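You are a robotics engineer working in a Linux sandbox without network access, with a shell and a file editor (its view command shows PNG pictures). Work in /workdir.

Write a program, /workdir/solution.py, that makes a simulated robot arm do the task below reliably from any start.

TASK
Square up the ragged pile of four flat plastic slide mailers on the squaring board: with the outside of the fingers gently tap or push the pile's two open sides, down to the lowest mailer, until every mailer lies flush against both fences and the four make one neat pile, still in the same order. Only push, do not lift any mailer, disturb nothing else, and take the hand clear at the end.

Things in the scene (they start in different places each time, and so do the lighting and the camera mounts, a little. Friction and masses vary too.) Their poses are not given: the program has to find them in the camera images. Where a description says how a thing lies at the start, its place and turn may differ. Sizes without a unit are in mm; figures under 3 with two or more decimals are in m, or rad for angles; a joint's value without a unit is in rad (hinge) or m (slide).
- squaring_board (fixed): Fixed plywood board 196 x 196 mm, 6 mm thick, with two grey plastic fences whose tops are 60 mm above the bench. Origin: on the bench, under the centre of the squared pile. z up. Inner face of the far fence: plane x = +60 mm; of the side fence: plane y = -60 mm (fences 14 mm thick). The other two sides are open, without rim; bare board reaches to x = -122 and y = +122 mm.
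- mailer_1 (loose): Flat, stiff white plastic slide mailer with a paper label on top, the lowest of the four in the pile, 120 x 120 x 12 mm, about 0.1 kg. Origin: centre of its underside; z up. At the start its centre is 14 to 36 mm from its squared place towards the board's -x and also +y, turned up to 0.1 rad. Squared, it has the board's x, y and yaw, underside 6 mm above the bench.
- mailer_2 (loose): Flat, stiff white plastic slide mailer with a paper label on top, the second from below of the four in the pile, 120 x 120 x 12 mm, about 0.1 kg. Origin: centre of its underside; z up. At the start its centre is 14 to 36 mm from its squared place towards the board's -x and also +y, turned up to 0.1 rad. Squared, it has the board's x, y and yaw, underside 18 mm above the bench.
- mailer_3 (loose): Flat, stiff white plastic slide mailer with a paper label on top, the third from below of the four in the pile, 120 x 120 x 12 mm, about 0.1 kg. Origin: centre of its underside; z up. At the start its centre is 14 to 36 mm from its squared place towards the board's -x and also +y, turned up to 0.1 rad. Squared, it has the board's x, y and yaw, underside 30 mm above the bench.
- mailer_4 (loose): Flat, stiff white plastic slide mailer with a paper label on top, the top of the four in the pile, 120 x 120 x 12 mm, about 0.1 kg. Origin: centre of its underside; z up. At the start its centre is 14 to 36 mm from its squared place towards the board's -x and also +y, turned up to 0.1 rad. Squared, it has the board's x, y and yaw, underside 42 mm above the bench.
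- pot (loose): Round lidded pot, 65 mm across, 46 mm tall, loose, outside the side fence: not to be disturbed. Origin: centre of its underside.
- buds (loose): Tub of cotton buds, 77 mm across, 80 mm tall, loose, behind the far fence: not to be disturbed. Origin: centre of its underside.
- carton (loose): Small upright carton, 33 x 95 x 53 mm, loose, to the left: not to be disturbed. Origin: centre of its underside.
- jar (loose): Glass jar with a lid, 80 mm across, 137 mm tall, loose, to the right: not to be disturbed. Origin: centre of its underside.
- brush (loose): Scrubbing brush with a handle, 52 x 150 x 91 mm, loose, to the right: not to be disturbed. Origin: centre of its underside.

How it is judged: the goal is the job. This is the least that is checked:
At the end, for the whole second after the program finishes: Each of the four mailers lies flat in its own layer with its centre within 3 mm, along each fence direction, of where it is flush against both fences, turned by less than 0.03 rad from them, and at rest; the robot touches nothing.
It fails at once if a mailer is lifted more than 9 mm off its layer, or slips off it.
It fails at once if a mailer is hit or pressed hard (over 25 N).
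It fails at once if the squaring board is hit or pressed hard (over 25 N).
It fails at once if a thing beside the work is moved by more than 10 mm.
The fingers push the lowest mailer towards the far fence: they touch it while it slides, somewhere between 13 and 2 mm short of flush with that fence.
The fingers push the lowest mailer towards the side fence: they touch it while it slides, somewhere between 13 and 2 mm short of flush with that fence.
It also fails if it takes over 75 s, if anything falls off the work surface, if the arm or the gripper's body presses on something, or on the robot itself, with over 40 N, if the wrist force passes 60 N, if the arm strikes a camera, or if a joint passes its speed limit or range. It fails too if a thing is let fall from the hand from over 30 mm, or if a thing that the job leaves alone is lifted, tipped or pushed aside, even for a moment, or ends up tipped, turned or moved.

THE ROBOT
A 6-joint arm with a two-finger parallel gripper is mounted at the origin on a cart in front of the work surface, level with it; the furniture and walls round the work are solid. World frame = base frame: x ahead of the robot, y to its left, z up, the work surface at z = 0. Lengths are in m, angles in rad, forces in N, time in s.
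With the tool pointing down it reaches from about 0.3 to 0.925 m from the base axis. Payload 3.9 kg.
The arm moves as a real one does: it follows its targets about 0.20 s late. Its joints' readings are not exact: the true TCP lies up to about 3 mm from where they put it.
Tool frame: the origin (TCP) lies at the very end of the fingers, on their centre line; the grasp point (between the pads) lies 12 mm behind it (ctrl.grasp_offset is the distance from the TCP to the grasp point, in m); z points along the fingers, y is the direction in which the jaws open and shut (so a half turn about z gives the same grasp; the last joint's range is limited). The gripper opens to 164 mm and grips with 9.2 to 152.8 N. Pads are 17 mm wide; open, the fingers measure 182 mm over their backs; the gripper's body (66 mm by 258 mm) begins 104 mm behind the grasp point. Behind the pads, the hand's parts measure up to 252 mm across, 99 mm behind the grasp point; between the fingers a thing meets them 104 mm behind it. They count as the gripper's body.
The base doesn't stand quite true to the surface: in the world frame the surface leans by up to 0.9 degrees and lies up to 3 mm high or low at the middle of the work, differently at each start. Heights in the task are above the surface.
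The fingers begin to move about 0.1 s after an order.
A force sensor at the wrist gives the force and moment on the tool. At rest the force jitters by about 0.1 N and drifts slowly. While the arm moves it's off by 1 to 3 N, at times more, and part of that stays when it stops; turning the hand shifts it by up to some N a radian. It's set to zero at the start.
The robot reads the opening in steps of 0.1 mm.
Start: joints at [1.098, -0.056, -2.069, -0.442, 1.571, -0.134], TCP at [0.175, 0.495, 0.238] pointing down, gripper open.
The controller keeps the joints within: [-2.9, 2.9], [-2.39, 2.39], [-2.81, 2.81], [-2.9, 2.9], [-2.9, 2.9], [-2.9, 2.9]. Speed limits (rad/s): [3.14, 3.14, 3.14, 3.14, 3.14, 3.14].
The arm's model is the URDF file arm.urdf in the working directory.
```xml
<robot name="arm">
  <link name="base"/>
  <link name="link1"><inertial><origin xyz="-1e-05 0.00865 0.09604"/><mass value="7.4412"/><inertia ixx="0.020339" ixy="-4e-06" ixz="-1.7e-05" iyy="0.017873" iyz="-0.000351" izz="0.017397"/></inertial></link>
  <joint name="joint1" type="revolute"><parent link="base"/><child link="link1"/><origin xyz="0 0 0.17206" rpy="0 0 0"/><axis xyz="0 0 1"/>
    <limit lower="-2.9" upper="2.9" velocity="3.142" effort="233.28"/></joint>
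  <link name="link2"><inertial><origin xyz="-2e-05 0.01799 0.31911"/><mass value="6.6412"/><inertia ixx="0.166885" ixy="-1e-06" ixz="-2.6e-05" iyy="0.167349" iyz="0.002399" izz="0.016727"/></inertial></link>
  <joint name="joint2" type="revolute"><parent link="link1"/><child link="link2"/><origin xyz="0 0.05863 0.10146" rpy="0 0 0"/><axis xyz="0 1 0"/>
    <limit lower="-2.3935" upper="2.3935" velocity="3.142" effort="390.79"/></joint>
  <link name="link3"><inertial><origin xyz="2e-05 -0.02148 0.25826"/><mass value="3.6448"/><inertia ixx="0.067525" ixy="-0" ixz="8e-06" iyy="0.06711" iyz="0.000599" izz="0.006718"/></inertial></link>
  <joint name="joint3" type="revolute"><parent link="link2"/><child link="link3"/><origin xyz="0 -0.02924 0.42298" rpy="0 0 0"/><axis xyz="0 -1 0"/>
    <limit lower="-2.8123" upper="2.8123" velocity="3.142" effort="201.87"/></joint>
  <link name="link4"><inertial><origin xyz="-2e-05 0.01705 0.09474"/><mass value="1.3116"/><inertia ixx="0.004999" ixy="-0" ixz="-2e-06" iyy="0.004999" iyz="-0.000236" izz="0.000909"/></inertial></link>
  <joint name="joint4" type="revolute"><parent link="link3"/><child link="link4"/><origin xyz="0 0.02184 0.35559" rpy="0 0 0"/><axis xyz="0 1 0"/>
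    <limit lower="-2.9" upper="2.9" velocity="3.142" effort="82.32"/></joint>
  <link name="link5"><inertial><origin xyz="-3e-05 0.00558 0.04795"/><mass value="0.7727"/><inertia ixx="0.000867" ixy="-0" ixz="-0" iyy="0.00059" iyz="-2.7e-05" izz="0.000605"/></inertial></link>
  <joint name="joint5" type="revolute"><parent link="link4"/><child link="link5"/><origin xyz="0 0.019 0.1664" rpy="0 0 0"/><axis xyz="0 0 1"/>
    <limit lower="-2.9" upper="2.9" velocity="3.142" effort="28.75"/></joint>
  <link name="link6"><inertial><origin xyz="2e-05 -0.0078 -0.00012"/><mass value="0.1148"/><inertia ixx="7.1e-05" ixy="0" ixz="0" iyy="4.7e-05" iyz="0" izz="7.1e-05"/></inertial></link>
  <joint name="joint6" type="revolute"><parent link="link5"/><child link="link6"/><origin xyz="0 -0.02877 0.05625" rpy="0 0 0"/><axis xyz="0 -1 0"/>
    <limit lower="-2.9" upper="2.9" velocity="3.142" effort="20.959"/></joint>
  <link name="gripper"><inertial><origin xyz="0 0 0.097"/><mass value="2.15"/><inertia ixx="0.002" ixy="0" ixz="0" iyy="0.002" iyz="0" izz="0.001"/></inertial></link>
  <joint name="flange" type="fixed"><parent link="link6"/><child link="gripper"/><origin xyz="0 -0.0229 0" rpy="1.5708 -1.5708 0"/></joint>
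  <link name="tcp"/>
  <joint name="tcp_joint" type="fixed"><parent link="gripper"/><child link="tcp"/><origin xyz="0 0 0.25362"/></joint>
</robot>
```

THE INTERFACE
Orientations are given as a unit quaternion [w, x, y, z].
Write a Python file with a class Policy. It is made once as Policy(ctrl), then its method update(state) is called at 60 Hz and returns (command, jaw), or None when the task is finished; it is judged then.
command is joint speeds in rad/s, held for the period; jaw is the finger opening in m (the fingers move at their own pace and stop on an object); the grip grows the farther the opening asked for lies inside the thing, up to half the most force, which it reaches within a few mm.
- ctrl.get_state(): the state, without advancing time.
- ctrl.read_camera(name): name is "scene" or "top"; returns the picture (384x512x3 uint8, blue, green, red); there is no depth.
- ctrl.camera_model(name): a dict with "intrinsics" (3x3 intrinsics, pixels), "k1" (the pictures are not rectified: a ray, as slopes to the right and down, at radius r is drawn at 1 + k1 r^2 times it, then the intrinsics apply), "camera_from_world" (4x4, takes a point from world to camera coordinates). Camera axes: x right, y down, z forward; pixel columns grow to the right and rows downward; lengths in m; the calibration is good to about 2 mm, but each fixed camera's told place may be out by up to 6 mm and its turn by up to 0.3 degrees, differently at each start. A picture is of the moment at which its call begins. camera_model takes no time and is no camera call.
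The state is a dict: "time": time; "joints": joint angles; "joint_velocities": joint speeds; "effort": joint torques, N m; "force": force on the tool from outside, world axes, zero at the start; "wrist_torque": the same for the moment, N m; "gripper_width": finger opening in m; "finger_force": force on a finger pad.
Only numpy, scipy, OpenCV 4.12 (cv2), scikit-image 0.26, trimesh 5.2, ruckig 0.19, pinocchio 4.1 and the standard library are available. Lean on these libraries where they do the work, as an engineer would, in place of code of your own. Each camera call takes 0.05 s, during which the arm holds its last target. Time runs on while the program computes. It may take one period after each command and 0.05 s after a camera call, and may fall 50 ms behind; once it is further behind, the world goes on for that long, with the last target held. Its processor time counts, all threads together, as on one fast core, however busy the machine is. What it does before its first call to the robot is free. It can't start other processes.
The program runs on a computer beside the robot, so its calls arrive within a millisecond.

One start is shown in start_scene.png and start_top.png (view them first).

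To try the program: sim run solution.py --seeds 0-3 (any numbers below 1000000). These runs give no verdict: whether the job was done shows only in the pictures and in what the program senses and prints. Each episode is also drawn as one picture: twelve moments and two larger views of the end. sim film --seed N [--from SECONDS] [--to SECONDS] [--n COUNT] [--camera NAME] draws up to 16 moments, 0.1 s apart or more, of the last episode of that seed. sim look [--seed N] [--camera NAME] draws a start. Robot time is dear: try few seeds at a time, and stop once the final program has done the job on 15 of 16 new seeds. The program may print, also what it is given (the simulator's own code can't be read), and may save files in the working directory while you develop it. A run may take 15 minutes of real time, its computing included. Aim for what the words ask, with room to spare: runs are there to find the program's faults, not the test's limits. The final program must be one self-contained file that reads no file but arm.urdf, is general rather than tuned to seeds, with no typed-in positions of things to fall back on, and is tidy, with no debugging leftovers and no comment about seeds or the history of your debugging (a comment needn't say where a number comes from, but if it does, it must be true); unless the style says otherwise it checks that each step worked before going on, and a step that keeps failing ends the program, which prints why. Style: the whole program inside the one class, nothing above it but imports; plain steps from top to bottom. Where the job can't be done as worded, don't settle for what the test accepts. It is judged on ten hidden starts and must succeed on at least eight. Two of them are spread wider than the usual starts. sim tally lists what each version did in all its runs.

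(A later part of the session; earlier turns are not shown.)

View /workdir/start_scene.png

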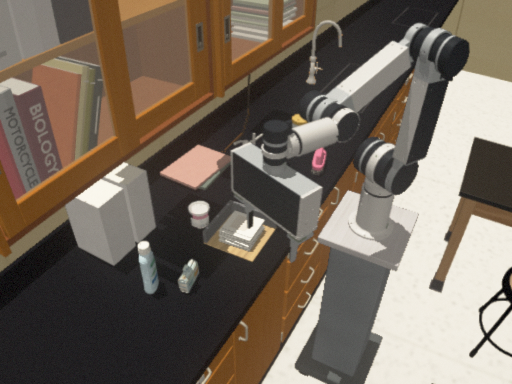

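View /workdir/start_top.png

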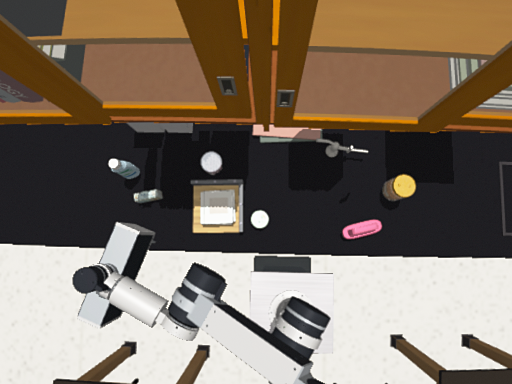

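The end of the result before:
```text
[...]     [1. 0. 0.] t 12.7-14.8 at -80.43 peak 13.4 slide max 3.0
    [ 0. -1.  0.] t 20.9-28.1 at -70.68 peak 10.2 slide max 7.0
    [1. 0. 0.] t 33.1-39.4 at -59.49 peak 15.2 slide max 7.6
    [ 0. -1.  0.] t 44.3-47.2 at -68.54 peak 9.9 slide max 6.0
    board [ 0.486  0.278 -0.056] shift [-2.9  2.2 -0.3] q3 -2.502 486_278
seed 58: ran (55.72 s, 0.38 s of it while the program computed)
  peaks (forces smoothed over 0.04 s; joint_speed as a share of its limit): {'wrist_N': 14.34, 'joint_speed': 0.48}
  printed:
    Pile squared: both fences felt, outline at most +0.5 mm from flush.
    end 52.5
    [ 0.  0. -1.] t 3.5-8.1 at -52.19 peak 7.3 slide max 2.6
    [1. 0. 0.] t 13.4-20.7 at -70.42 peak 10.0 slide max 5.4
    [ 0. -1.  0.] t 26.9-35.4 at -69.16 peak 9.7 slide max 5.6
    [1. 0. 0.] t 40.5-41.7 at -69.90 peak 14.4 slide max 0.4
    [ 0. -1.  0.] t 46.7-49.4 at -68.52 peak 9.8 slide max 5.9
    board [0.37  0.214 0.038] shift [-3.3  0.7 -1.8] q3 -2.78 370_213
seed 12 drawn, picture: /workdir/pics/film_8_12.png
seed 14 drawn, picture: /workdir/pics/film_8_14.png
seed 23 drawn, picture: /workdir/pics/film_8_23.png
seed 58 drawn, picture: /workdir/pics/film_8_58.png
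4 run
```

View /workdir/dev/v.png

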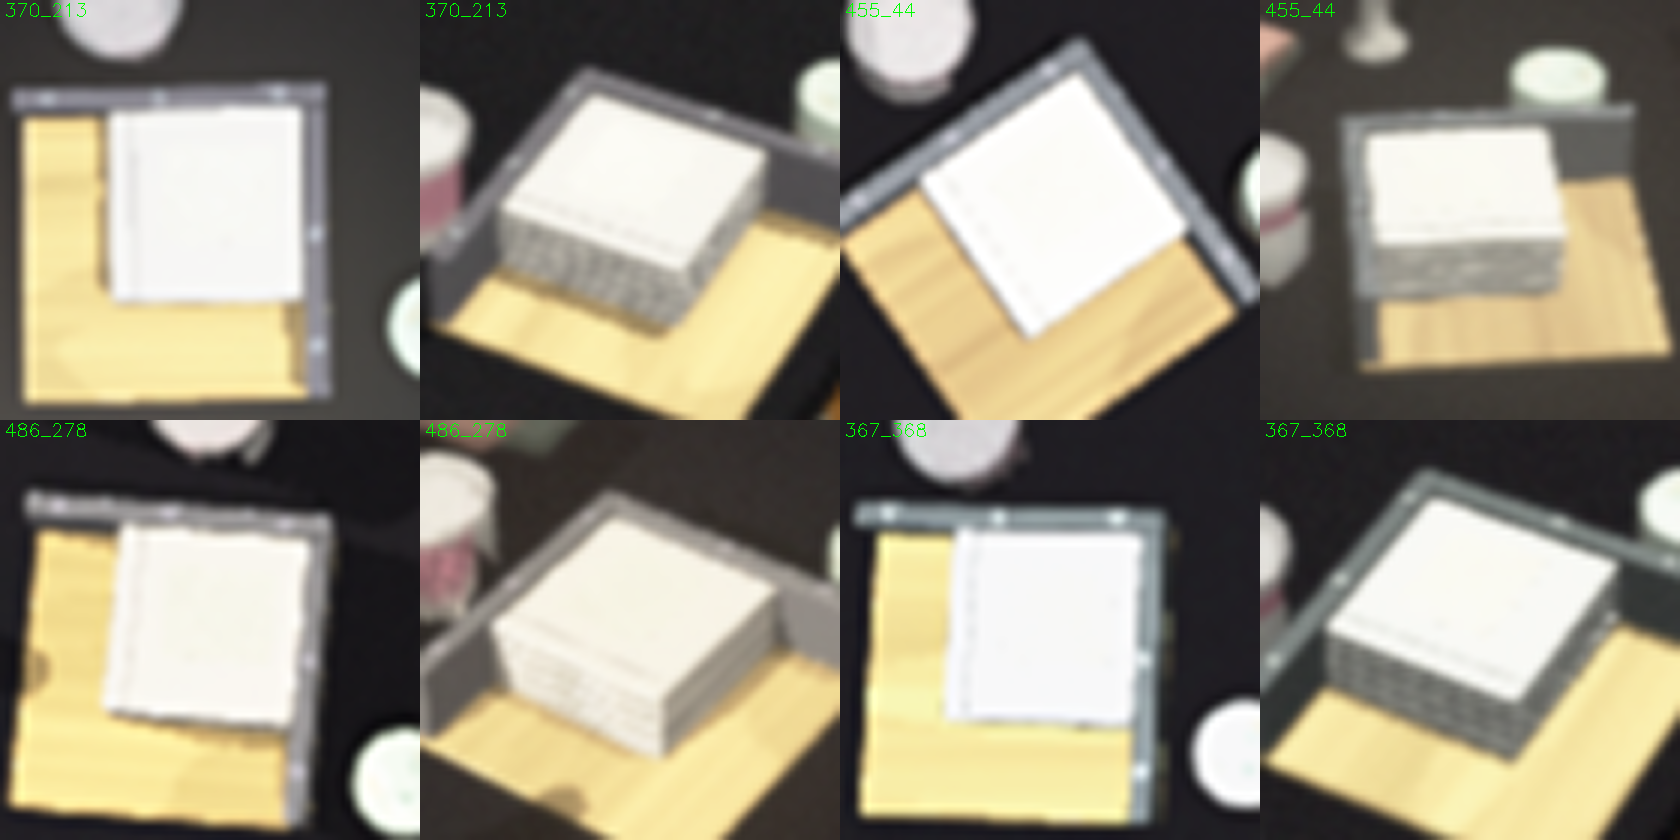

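```bash
cd /workdir; cat > dev/pl.py <<'E'
import pickle,sys,numpy as np,cv2
d=pickle.load(open(f'dev/r_{sys.argv[1]}.pkl','rb'));L=d['log'];np.set_printoptions(suppress=True,linewidth=170,precision=2)
for k,(w,t0,t1,z,p) in enumerate(d['marks']):
    if str(k) not in sys.argv[2]: continue
    print(sys.argv[1],k,w)
    I=[i for i in range(len(L)) if (t0-1.2<L[i,0]<t1+.3 and i%int(sys.argv[3])==0)]
    for i in I: print('%.2f'%L[i,0],L[i,1:4]*1e3,L[i,5:8]*1e3,L[i,9:12]-z,L[i,12:15])
E
python dev/pl.py 486_278 13 8; python dev/pl.py 455_44 12 14
```

```text
486_278 1 [1. 0. 0.]
11.56 [-107.41   25.     10.5 ] [-112.2    25.36   10.91] [ 0.1  -0.59  0.24] [0.01 0.   0.01]
11.69 [-104.08   25.     10.5 ] [-108.83   25.34   10.92] [ 0.3   0.05 -0.3 ] [-0.  0.  0.]
11.82 [-100.76   25.     10.5 ] [-105.54   25.36   10.92] [-0.62  0.31  0.6 ] [0.08 0.21 0.05]
11.96 [-97.43  25.    10.5 ] [-102.21   25.36   10.92] [-1.04  0.08  0.55] [0.08 0.22 0.05]
12.09 [-94.1  25.   10.5] [-98.85  25.38  10.95] [-1.03  0.57  0.67] [0.1  0.24 0.05]
12.22 [-90.78  25.    10.5 ] [-95.49  25.35  10.95] [-1.24  0.15  0.98] [0.09 0.24 0.05]
12.36 [-87.45  25.    10.5 ] [-92.23  25.34  10.92] [-2.4  -0.03  1.47] [0.01 0.58 0.04]
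12.49 [-84.5  25.   10.5] [-88.94  25.35  10.93] [-2.23  0.    2.04] [-0.01  0.62  0.03]
12.62 [-83.52  25.    10.5 ] [-85.8   25.34  10.94] [-1.86 -0.15  1.78] [-0.    0.58  0.03]
12.76 [-83.37  25.    10.5 ] [-83.85  25.34  10.96] [-2.08 -0.03  2.01] [0.03 0.58 0.04]
12.89 [-83.1  25.   10.5] [-83.19  25.35  10.95] [-2.73  0.    2.36] [-0.01  0.72  0.05]
13.03 [-82.83  25.    10.5 ] [-82.82  25.34  10.95] [-3.   -0.02  2.21] [-0.02  0.73  0.05]
13.16 [-82.57  25.    10.5 ] [-82.52  25.35  10.95] [-2.96  0.12  2.27] [-0.02  0.72  0.04]
13.29 [-82.3  25.   10.5] [-82.2   25.36  10.96] [-2.85 -0.1   2.27] [-0.    0.71  0.05]
13.43 [-82.03  25.    10.5 ] [-81.95  25.33  10.95] [-2.81 -0.23  2.14] [-0.01  0.7   0.05]
13.56 [-81.77  25.    10.5 ] [-81.68  25.36  10.96] [-2.89 -0.18  2.12] [-0.01  0.7   0.05]
13.69 [-81.5  25.   10.5] [-81.39  25.34  10.95] [-2.77 -0.24  1.85] [-0.01  0.7   0.04]
13.82 [-81.23  25.    10.5 ] [-81.13  25.35  10.96] [-2.74 -0.28  1.93] [-0.01  0.7   0.05]
13.96 [-80.97  25.    10.5 ] [-80.88  25.35  10.95] [-2.95 -0.35  1.98] [-0.01  0.7   0.05]
14.09 [-80.7  25.   10.5] [-80.61  25.35  10.95] [-3.39 -0.55  2.45] [-0.03  0.83  0.06]
14.22 [-80.61  25.    10.5 ] [-80.51  25.36  10.94] [-5.91 -1.17  5.16] [-0.17  1.5   0.09]
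14.36 [-80.54  25.    10.5 ] [-80.48  25.35  10.9 ] [-7.1  -1.76  6.52] [-0.31  1.81  0.09]
14.49 [-80.48  25.    10.5 ] [-80.43  25.36  10.91] [-8.   -2.08  7.56] [-0.41  2.01  0.1 ]
14.62 [-80.41  25.    10.5 ] [-80.44  25.38  10.88] [-8.33 -2.06  7.81] [-0.41  2.09  0.11]
14.76 [-68.42  25.    10.5 ] [-68.5   25.4   10.87] [-9.08 -2.43  8.65] [-0.51  2.27  0.1 ]
14.89 [-69.81  25.    10.5 ] [-68.43  25.41  10.88] [-7.9  -2.15  7.4 ] [-0.42  2.03  0.12]
15.03 [-75.03  25.    10.5 ] [-68.48  25.38  10.86] [-4.23 -0.57  4.34] [-0.04  1.11  0.07]
486_278 3 [1. 0. 0.]
31.96 [-82.5   0.   10.5] [-81.97   0.26  12.77] [ 0.24 -0.19 -0.23] [-0.01  0.02  0.01]
32.09 [-82.5   0.   10.5] [-81.86   0.33  11.54] [ 0.22 -0.05 -0.14] [-0.01  0.01  0.02]
32.23 [-82.5   0.   10.5] [-81.83   0.33  11.21] [-0.16  0.09 -0.04] [0.   0.01 0.01]
32.36 [-82.25   0.    10.5 ] [-81.85   0.33  11.1 ] [ 0.11 -0.08  0.11] [-0.01  0.01  0.01]
32.49 [-80.18   0.    10.5 ] [-81.93   0.28  10.95] [-0.19 -0.01  0.07] [0.01 0.02 0.02]
32.62 [-76.91   0.    10.5 ] [-81.24   0.04  10.7 ] [-0.38 -0.27  0.2 ] [-0.01  0.03  0.03]
32.76 [-73.61   0.    10.5 ] [-78.43   0.17  10.78] [ 0.03 -0.07  0.27] [-0.01  0.02  0.02]
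32.89 [-71.04   0.    10.5 ] [-75.09   0.25  10.89] [ 0.09 -0.58  0.16] [-0.    0.    0.03]
33.02 [-70.5   0.   10.5] [-72.15   0.3   10.92] [ 0.35 -0.04  0.12] [-0.01 -0.02  0.01]
33.16 [-70.3  -0.   10.5] [-70.63   0.3   10.92] [ 0.39 -0.35 -0.24] [-0.01 -0.01  0.02]
33.29 [-70.03  -0.    10.5 ] [-70.04   0.32  10.95] [ 0.21 -0.22  0.01] [-0.   -0.    0.01]
33.42 [-69.77  -0.    10.5 ] [-69.71   0.34  10.95] [ 0.24  0.06 -0.05] [-0.01  0.01  0.01]
33.56 [-69.5  -0.   10.5] [-69.44   0.36  10.93] [ 0.2  -0.16  0.01] [-0.01  0.01  0.  ]
33.69 [-69.23  -0.    10.5 ] [-69.13   0.33  10.94] [ 0.36 -0.02 -0.04] [-0.01  0.01  0.01]
33.83 [-68.97  -0.    10.5 ] [-68.85   0.35  10.96] [ 0.23 -0.09 -0.09] [-0.    0.    0.01]
33.96 [-68.7  -0.   10.5] [-68.61   0.34  10.94] [ 0.34 -0.13 -0.12] [-0.01  0.01  0.01]
34.09 [-68.53  -0.    10.5 ] [-68.48   0.32  10.89] [-2.14 -0.31  2.2 ] [-0.01  0.65  0.08]
34.23 [-68.47  -0.    10.5 ] [-68.33   0.42  10.89] [-2.26  0.14  1.83] [0.11 0.66 0.09]
34.36 [-68.4  -0.   10.5] [-68.15   0.45  10.9 ] [-2.04  0.48  1.45] [0.19 0.62 0.09]
34.49 [-68.16  -0.    10.5 ] [-68.02   0.45  10.92] [-1.99  0.56  1.  ] [0.22 0.58 0.08]
34.62 [-67.89  -0.    10.5 ] [-67.83   0.42  10.92] [-2.    0.58  1.12] [0.19 0.59 0.09]
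34.76 [-67.63  -0.    10.5 ] [-67.58   0.42  10.93] [-2.04  0.61  1.  ] [0.19 0.58 0.09]
34.89 [-67.36  -0.    10.5 ] [-67.33   0.41  10.92] [-2.05  0.49  0.91] [0.18 0.57 0.09]
35.02 [-67.09  -0.    10.5 ] [-67.04   0.4   10.94] [-1.97  0.33  1.03] [0.18 0.57 0.07]
35.16 [-66.83  -0.    10.5 ] [-66.77   0.39  10.94] [-2.01  0.29  0.97] [0.15 0.59 0.08]
35.29 [-66.56  -0.    10.5 ] [-66.51   0.41  10.94] [-2.27  0.34  0.88] [0.22 0.6  0.09]
35.42 [-66.29  -0.    10.5 ] [-66.26   0.35  10.92] [-2.69  0.32  1.14] [0.16 0.72 0.07]
35.56 [-66.1  -0.   10.5] [-65.99   0.33  10.92] [-3.66  0.17  1.99] [0.12 0.95 0.06]
35.69 [-65.98  -0.    10.5 ] [-65.75   0.32  10.92] [-3.49  0.12  1.56] [0.1  0.92 0.07]
35.83 [-65.74  -0.    10.5 ] [-65.63   0.32  10.91] [-4.59 -0.2   2.73] [0.06 1.2  0.06]
35.96 [-65.68  -0.    10.5 ] [-65.49   0.33  10.92] [-5.86 -0.7   3.91] [-0.04  1.48  0.08]
36.09 [-65.61  -0.    10.5 ] [-65.37   0.33  10.9 ] [-5.04 -0.41  3.06] [-0.03  1.32  0.08]
36.23 [-65.34  -0.    10.5 ] [-65.3    0.34  10.9 ] [-5.51 -0.7   3.83] [-0.04  1.48  0.08]
36.36 [-65.08  -0.    10.5 ] [-65.09   0.33  10.91] [-5.29 -0.64  3.28] [-0.03  1.37  0.08]
36.49 [-64.81  -0.    10.5 ] [-64.84   0.33  10.92] [-5.23 -0.52  3.59] [-0.02  1.38  0.08]
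36.62 [-64.54  -0.    10.5 ] [-64.61   0.34  10.91] [-5.93 -0.5   4.14] [-0.03  1.55  0.08]
36.76 [-64.43  -0.    10.5 ] [-64.44   0.36  10.91] [-6.4  -0.16  4.45] [0.07 1.66 0.05]
36.89 [-64.16  -0.    10.5 ] [-64.19   0.38  10.91] [-6.    0.16  4.  ] [0.11 1.59 0.06]
37.02 [-63.89  -0.    10.5 ] [-64.03   0.4   10.9 ] [-6.33  0.03  4.43] [0.12 1.7  0.06]
37.16 [-63.63  -0.    10.5 ] [-63.71   0.38  10.9 ] [-5.48  0.14  3.59] [0.16 1.44 0.07]
37.29 [-63.36  -0.    10.5 ] [-63.47   0.4   10.92] [-6.08  0.19  4.05] [0.17 1.59 0.07]
37.42 [-63.09  -0.    10.5 ] [-63.19   0.41  10.92] [-5.69  0.24  3.85] [0.17 1.54 0.07]
37.56 [-62.83  -0.    10.5 ] [-62.91   0.4   10.91] [-5.43  0.29  3.73] [0.18 1.46 0.08]
37.69 [-62.56  -0.    10.5 ] [-62.64   0.41  10.93] [-5.8   0.37  3.98] [0.18 1.5  0.08]
37.83 [-62.29  -0.    10.5 ] [-62.4    0.4   10.92] [-5.79  0.33  4.23] [0.17 1.54 0.08]
37.96 [-62.03  -0.    10.5 ] [-62.14   0.4   10.91] [-5.67  0.39  3.9 ] [0.18 1.53 0.07]
38.09 [-61.76  -0.    10.5 ] [-61.85   0.39  10.91] [-5.67  0.35  3.86] [0.17 1.52 0.06]
38.23 [-61.49  -0.    10.5 ] [-61.6    0.39  10.92] [-5.69  0.45  3.99] [0.19 1.52 0.07]
38.36 [-61.23  -0.    10.5 ] [-61.34   0.42  10.93] [-6.    0.43  4.07] [0.17 1.56 0.08]
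38.49 [-60.96  -0.    10.5 ] [-61.03   0.41  10.94] [-5.84  0.37  4.1 ] [0.19 1.55 0.08]
38.62 [-60.69  -0.    10.5 ] [-60.8    0.42  10.92] [-5.89  0.36  4.14] [0.18 1.57 0.08]
38.76 [-60.43  -0.    10.5 ] [-60.51   0.39  10.92] [-5.92  0.45  4.2 ] [0.18 1.57 0.08]
38.89 [-60.16  -0.    10.5 ] [-60.27   0.42  10.93] [-5.91  0.32  4.33] [0.21 1.59 0.08]
39.02 [-59.89  -0.    10.5 ] [-60.     0.4   10.93] [-6.02  0.44  4.33] [0.19 1.58 0.08]
39.16 [-59.63  -0.    10.5 ] [-59.71   0.42  10.94] [-5.75  0.61  4.35] [0.2  1.58 0.08]
39.29 [-59.36  -0.    10.5 ] [-59.48   0.42  10.93] [-7.14  0.4   5.61] [0.16 1.92 0.08]
39.42 [-68.4  -0.   10.5] [-68.47   0.43  10.89] [-10.25  -0.63   9.3 ] [-0.12  2.69  0.07]
39.56 [-71.61  -0.    10.5 ] [-68.45   0.44  10.9 ] [-10.81  -0.91  10.21] [-0.2   2.84  0.06]
455_44 1 [1. 0. 0.]
13.09 [-106.9   25.    10.5] [-111.59   24.55   10.85] [-0.11  0.53 -0.07] [ 0.01 -0.27 -0.01]
13.32 [-101.1   25.    10.5] [-105.84   24.52   10.84] [-0.78  0.05 -0.08] [-0.01 -0.16 -0.01]
13.56 [-95.3  25.   10.5] [-100.1    24.55   10.81] [-0.87 -0.3  -0.71] [-0.03 -0.01 -0.01]
13.79 [-89.5  25.   10.5] [-94.35  24.61  10.77] [-0.97  0.47 -0.73] [ 0.02  0.14 -0.  ]
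14.03 [-84.25  25.    10.5 ] [-88.49  24.53  10.82] [-0.59  0.29 -1.11] [ 0.03  0.17 -0.  ]
14.26 [-83.4  25.   10.5] [-84.2   24.3   10.84] [-0.66  0.51 -0.93] [0.03 0.18 0.  ]
14.49 [-82.93  25.    10.5 ] [-83.34  24.22  10.81] [-2.61 -0.38 -0.91] [-0.14  0.66 -0.  ]
14.72 [-82.74  25.    10.5 ] [-82.74  24.41  10.81] [-3.47 -1.1  -0.93] [-0.29  0.86 -0.03]
14.96 [-82.45  25.    10.5 ] [-82.46  24.54  10.81] [-3.56 -1.09 -0.98] [-0.31  0.87 -0.06]
15.19 [-81.98  25.    10.5 ] [-82.09  24.68  10.78] [-3.68 -1.   -0.8 ] [-0.29  0.9  -0.04]
15.43 [-81.52  25.    10.5 ] [-81.65  24.73  10.78] [-3.67 -1.   -0.5 ] [-0.28  0.92 -0.03]
15.66 [-81.05  25.    10.5 ] [-81.35  24.72  10.74] [-4.78 -0.96  0.58] [-0.29  1.16 -0.04]
15.89 [-80.61  25.    10.5 ] [-80.7   24.77  10.76] [-3.98 -0.77 -0.78] [-0.3   0.99 -0.05]
16.12 [-80.14  25.    10.5 ] [-80.03  24.73  10.81] [-3.35 -0.62 -1.68] [-0.22  0.8  -0.04]
16.36 [-79.68  25.    10.5 ] [-79.54  24.65  10.86] [-3.01 -0.64 -1.83] [-0.2   0.77 -0.03]
16.59 [-79.21  25.    10.5 ] [-79.15  24.58  10.85] [-3.14 -0.68 -1.69] [-0.2   0.81 -0.03]
16.82 [-78.84  25.    10.5 ] [-78.93  24.61  10.75] [-5.37 -0.21 -0.69] [-0.06  1.35 -0.02]
17.06 [-78.73  25.    10.5 ] [-78.77  24.63  10.73] [-6.39  0.17  0.62] [ 0.03  1.65 -0.01]
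17.29 [-78.53  25.    10.5 ] [-78.68  24.63  10.72] [-6.33  0.62  0.7 ] [0.12 1.63 0.01]
17.52 [-78.07  25.    10.5 ] [-78.43  24.66  10.7 ] [-6.83  0.98  1.5 ] [0.23 1.77 0.03]
17.76 [-77.6  25.   10.5] [-77.88  24.78  10.69] [-5.99  1.16  0.38] [0.21 1.55 0.02]
17.99 [-77.13  25.    10.5 ] [-77.48  24.79  10.67] [-7.56  1.22  1.73] [0.25 1.89 0.03]
18.23 [-68.31  25.    10.5 ] [-68.53  24.8   10.63] [-9.43  1.66  4.19] [0.42 2.4  0.08]
18.46 [-75.31  25.    10.5 ] [-68.48  24.83  10.73] [-4.4   0.65 -1.64] [0.14 1.11 0.04]
455_44 2 [ 0. -1.  0.]
23.36 [ -0.   103.25  10.5 ] [  0.58 108.26  10.89] [ 0.28 -0.19  0.19] [0.   0.02 0.02]
23.59 [-0.   97.43 10.5 ] [  0.58 102.41  10.88] [ 0.37 -0.08 -0.19] [-0.01  0.02  0.  ]
23.82 [-0.   91.61 10.5 ] [ 0.62 96.63 10.89] [-0.06  0.99  0.61] [ 0.2   0.04 -0.  ]
24.06 [-0.   85.83 10.5 ] [ 0.64 90.78 10.91] [0.23 1.19 0.72] [0.28 0.01 0.02]
24.29 [-0.  83.5 10.5] [ 0.66 85.45 10.91] [0.09 1.72 1.37] [0.44 0.02 0.01]
24.52 [ 0.  83.1 10.5] [ 0.65 83.46 10.93] [0.02 1.9  1.84] [0.48 0.02 0.02]
24.76 [ 0.   82.63 10.5 ] [ 0.66 82.85 10.92] [0.11 1.88 1.76] [0.5  0.   0.02]
24.99 [ 0.   82.17 10.5 ] [ 0.65 82.36 10.92] [0.26 2.09 1.98] [ 0.51 -0.    0.01]
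25.23 [ 0.  81.7 10.5] [ 0.65 81.88 10.93] [0.2  2.09 1.99] [0.52 0.   0.02]
25.46 [ 0.   81.23 10.5 ] [ 0.66 81.41 10.94] [0.04 2.24 2.05] [0.52 0.02 0.01]
25.69 [ 0.   80.77 10.5 ] [ 0.61 80.89 10.92] [0.02 2.22 1.97] [ 0.53 -0.01  0.02]
25.93 [ 0.  80.3 10.5] [ 0.59 80.41 10.91] [0.01 2.34 2.02] [0.53 0.   0.02]
26.16 [ 0.   79.83 10.5 ] [ 0.59 79.93 10.91] [0.06 2.28 2.33] [ 0.53 -0.    0.02]
26.39 [ 0.   79.37 10.5 ] [ 0.57 79.47 10.91] [0.23 2.13 2.13] [0.53 0.   0.01]
26.62 [ 0.  78.9 10.5] [ 0.58 78.99 10.9 ] [0.32 2.04 2.25] [0.54 0.01 0.01]
26.86 [ 0.   78.43 10.5 ] [ 0.58 78.54 10.91] [-0.06  2.15  2.32] [0.53 0.01 0.01]
27.09 [ 0.   77.97 10.5 ] [ 0.58 78.07 10.92] [0.01 2.06 2.05] [0.53 0.01 0.02]
27.32 [ 0.  77.5 10.5] [ 0.56 77.59 10.9 ] [0.23 2.04 2.2 ] [0.53 0.02 0.01]
27.56 [ 0.   77.03 10.5 ] [ 0.57 77.11 10.91] [0.25 2.02 2.29] [0.54 0.02 0.01]
27.79 [ 0.   76.57 10.5 ] [ 0.57 76.64 10.91] [0.02 2.15 2.19] [0.55 0.02 0.01]
28.02 [ 0.  76.1 10.5] [ 0.57 76.19 10.9 ] [0.09 1.98 2.16] [0.53 0.   0.02]
28.26 [ 0.   75.63 10.5 ] [ 0.58 75.72 10.92] [0.08 2.19 2.36] [0.54 0.02 0.01]
28.49 [ 0.   75.17 10.5 ] [ 0.61 75.23 10.93] [0.12 2.25 2.33] [0.54 0.01 0.01]
28.73 [ 0.  74.7 10.5] [ 0.58 74.8  10.91] [0.24 2.19 2.15] [0.55 0.02 0.02]
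28.96 [ 0.   74.23 10.5 ] [ 0.56 74.34 10.9 ] [0.16 2.03 2.33] [0.54 0.   0.01]
29.19 [ 0.   73.77 10.5 ] [ 0.6  73.86 10.93] [0.12 1.91 2.32] [ 0.54  0.02 -0.  ]
29.43 [ 0.  73.3 10.5] [ 0.56 73.37 10.91] [0.11 2.01 2.3 ] [0.55 0.01 0.01]
29.66 [ 0.   72.83 10.5 ] [ 0.58 72.92 10.9 ] [0.15 2.22 2.36] [0.54 0.02 0.02]
29.89 [ 0.   72.37 10.5 ] [ 0.57 72.45 10.91] [-0.04  2.07  2.42] [0.55 0.   0.  ]
30.12 [ 0.  71.9 10.5] [ 0.58 71.98 10.92] [-0.01  2.23  2.42] [0.53 0.03 0.02]
30.36 [ 0.   71.43 10.5 ] [ 0.57 71.53 10.91] [0.07 2.29 2.33] [0.54 0.01 0.01]
30.59 [ 0.   70.97 10.5 ] [ 0.57 71.06 10.92] [0.09 2.04 2.41] [ 0.54 -0.    0.01]
30.82 [ 0.  70.5 10.5] [ 0.57 70.57 10.92] [0.08 2.07 2.41] [0.54 0.02 0.01]
31.06 [ 0.   70.03 10.5 ] [ 0.58 70.11 10.92] [0.16 2.06 2.5 ] [0.54 0.   0.01]
31.29 [ 0.   69.57 10.5 ] [ 0.58 69.64 10.92] [0.08 2.11 2.43] [0.54 0.02 0.01]
31.52 [ 0.  69.1 10.5] [ 0.58 69.17 10.92] [0.31 2.07 2.42] [0.55 0.01 0.  ]
31.76 [ 0.   68.63 10.5 ] [ 0.57 68.72 10.9 ] [0.28 2.15 2.5 ] [0.54 0.01 0.02]
31.99 [ 0.   68.17 10.5 ] [ 0.55 68.25 10.9 ] [0.26 2.82 2.7 ] [0.68 0.02 0.01]
32.23 [ 0.  68.  10.5] [ 0.55 68.09 10.87] [-0.86  5.6   5.29] [1.43 0.24 0.04]
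32.46 [ 0.   67.88 10.5 ] [ 0.56 68.02 10.88] [-0.9   5.92  5.19] [1.49 0.23 0.06]
32.69 [ 0.   67.52 10.5 ] [ 0.57 67.94 10.86] [-0.62  5.65  4.65] [1.41 0.17 0.08]
32.92 [ 0.   67.05 10.5 ] [ 0.61 67.52 10.88] [-0.33  5.41  4.21] [1.41 0.04 0.08]
33.16 [ 0.   66.61 10.5 ] [ 0.67 67.35 10.85] [-0.36  6.88  4.67] [1.76 0.1  0.07]
33.39 [ 0.   66.34 10.5 ] [ 0.73 67.1  10.84] [-0.31  7.68  4.91] [1.97 0.05 0.1 ]
33.62 [ 0.   65.88 10.5 ] [ 0.83 66.88 10.85] [0.16 7.74 4.74] [ 2.05 -0.07  0.11]
33.86 [ 0.   65.41 10.5 ] [ 0.97 66.53 10.86] [1.11 7.81 3.71] [ 2.02 -0.36  0.13]
34.09 [ 0.   64.94 10.5 ] [ 1.03 66.1  10.87] [1.5  7.71 3.59] [ 1.98 -0.47  0.12]
34.33 [ 0.   64.48 10.5 ] [ 1.05 65.74 10.86] [1.03 8.74 4.81] [ 2.26 -0.31  0.12]
34.56 [ 0.   64.01 10.5 ] [ 1.08 65.31 10.86] [1.71 8.01 3.72] [ 2.11 -0.48  0.14]
34.79 [ 0.   63.54 10.5 ] [ 1.1  64.84 10.87] [1.68 7.62 3.56] [ 2.07 -0.51  0.13]
35.02 [ 0.   63.08 10.5 ] [ 1.14 64.32 10.91] [1.87 7.62 3.46] [ 2.01 -0.52  0.13]
35.26 [ 0.   68.09 10.5 ] [ 1.15 68.36 10.87] [1.51 8.71 4.32] [ 2.31 -0.44  0.12]
```

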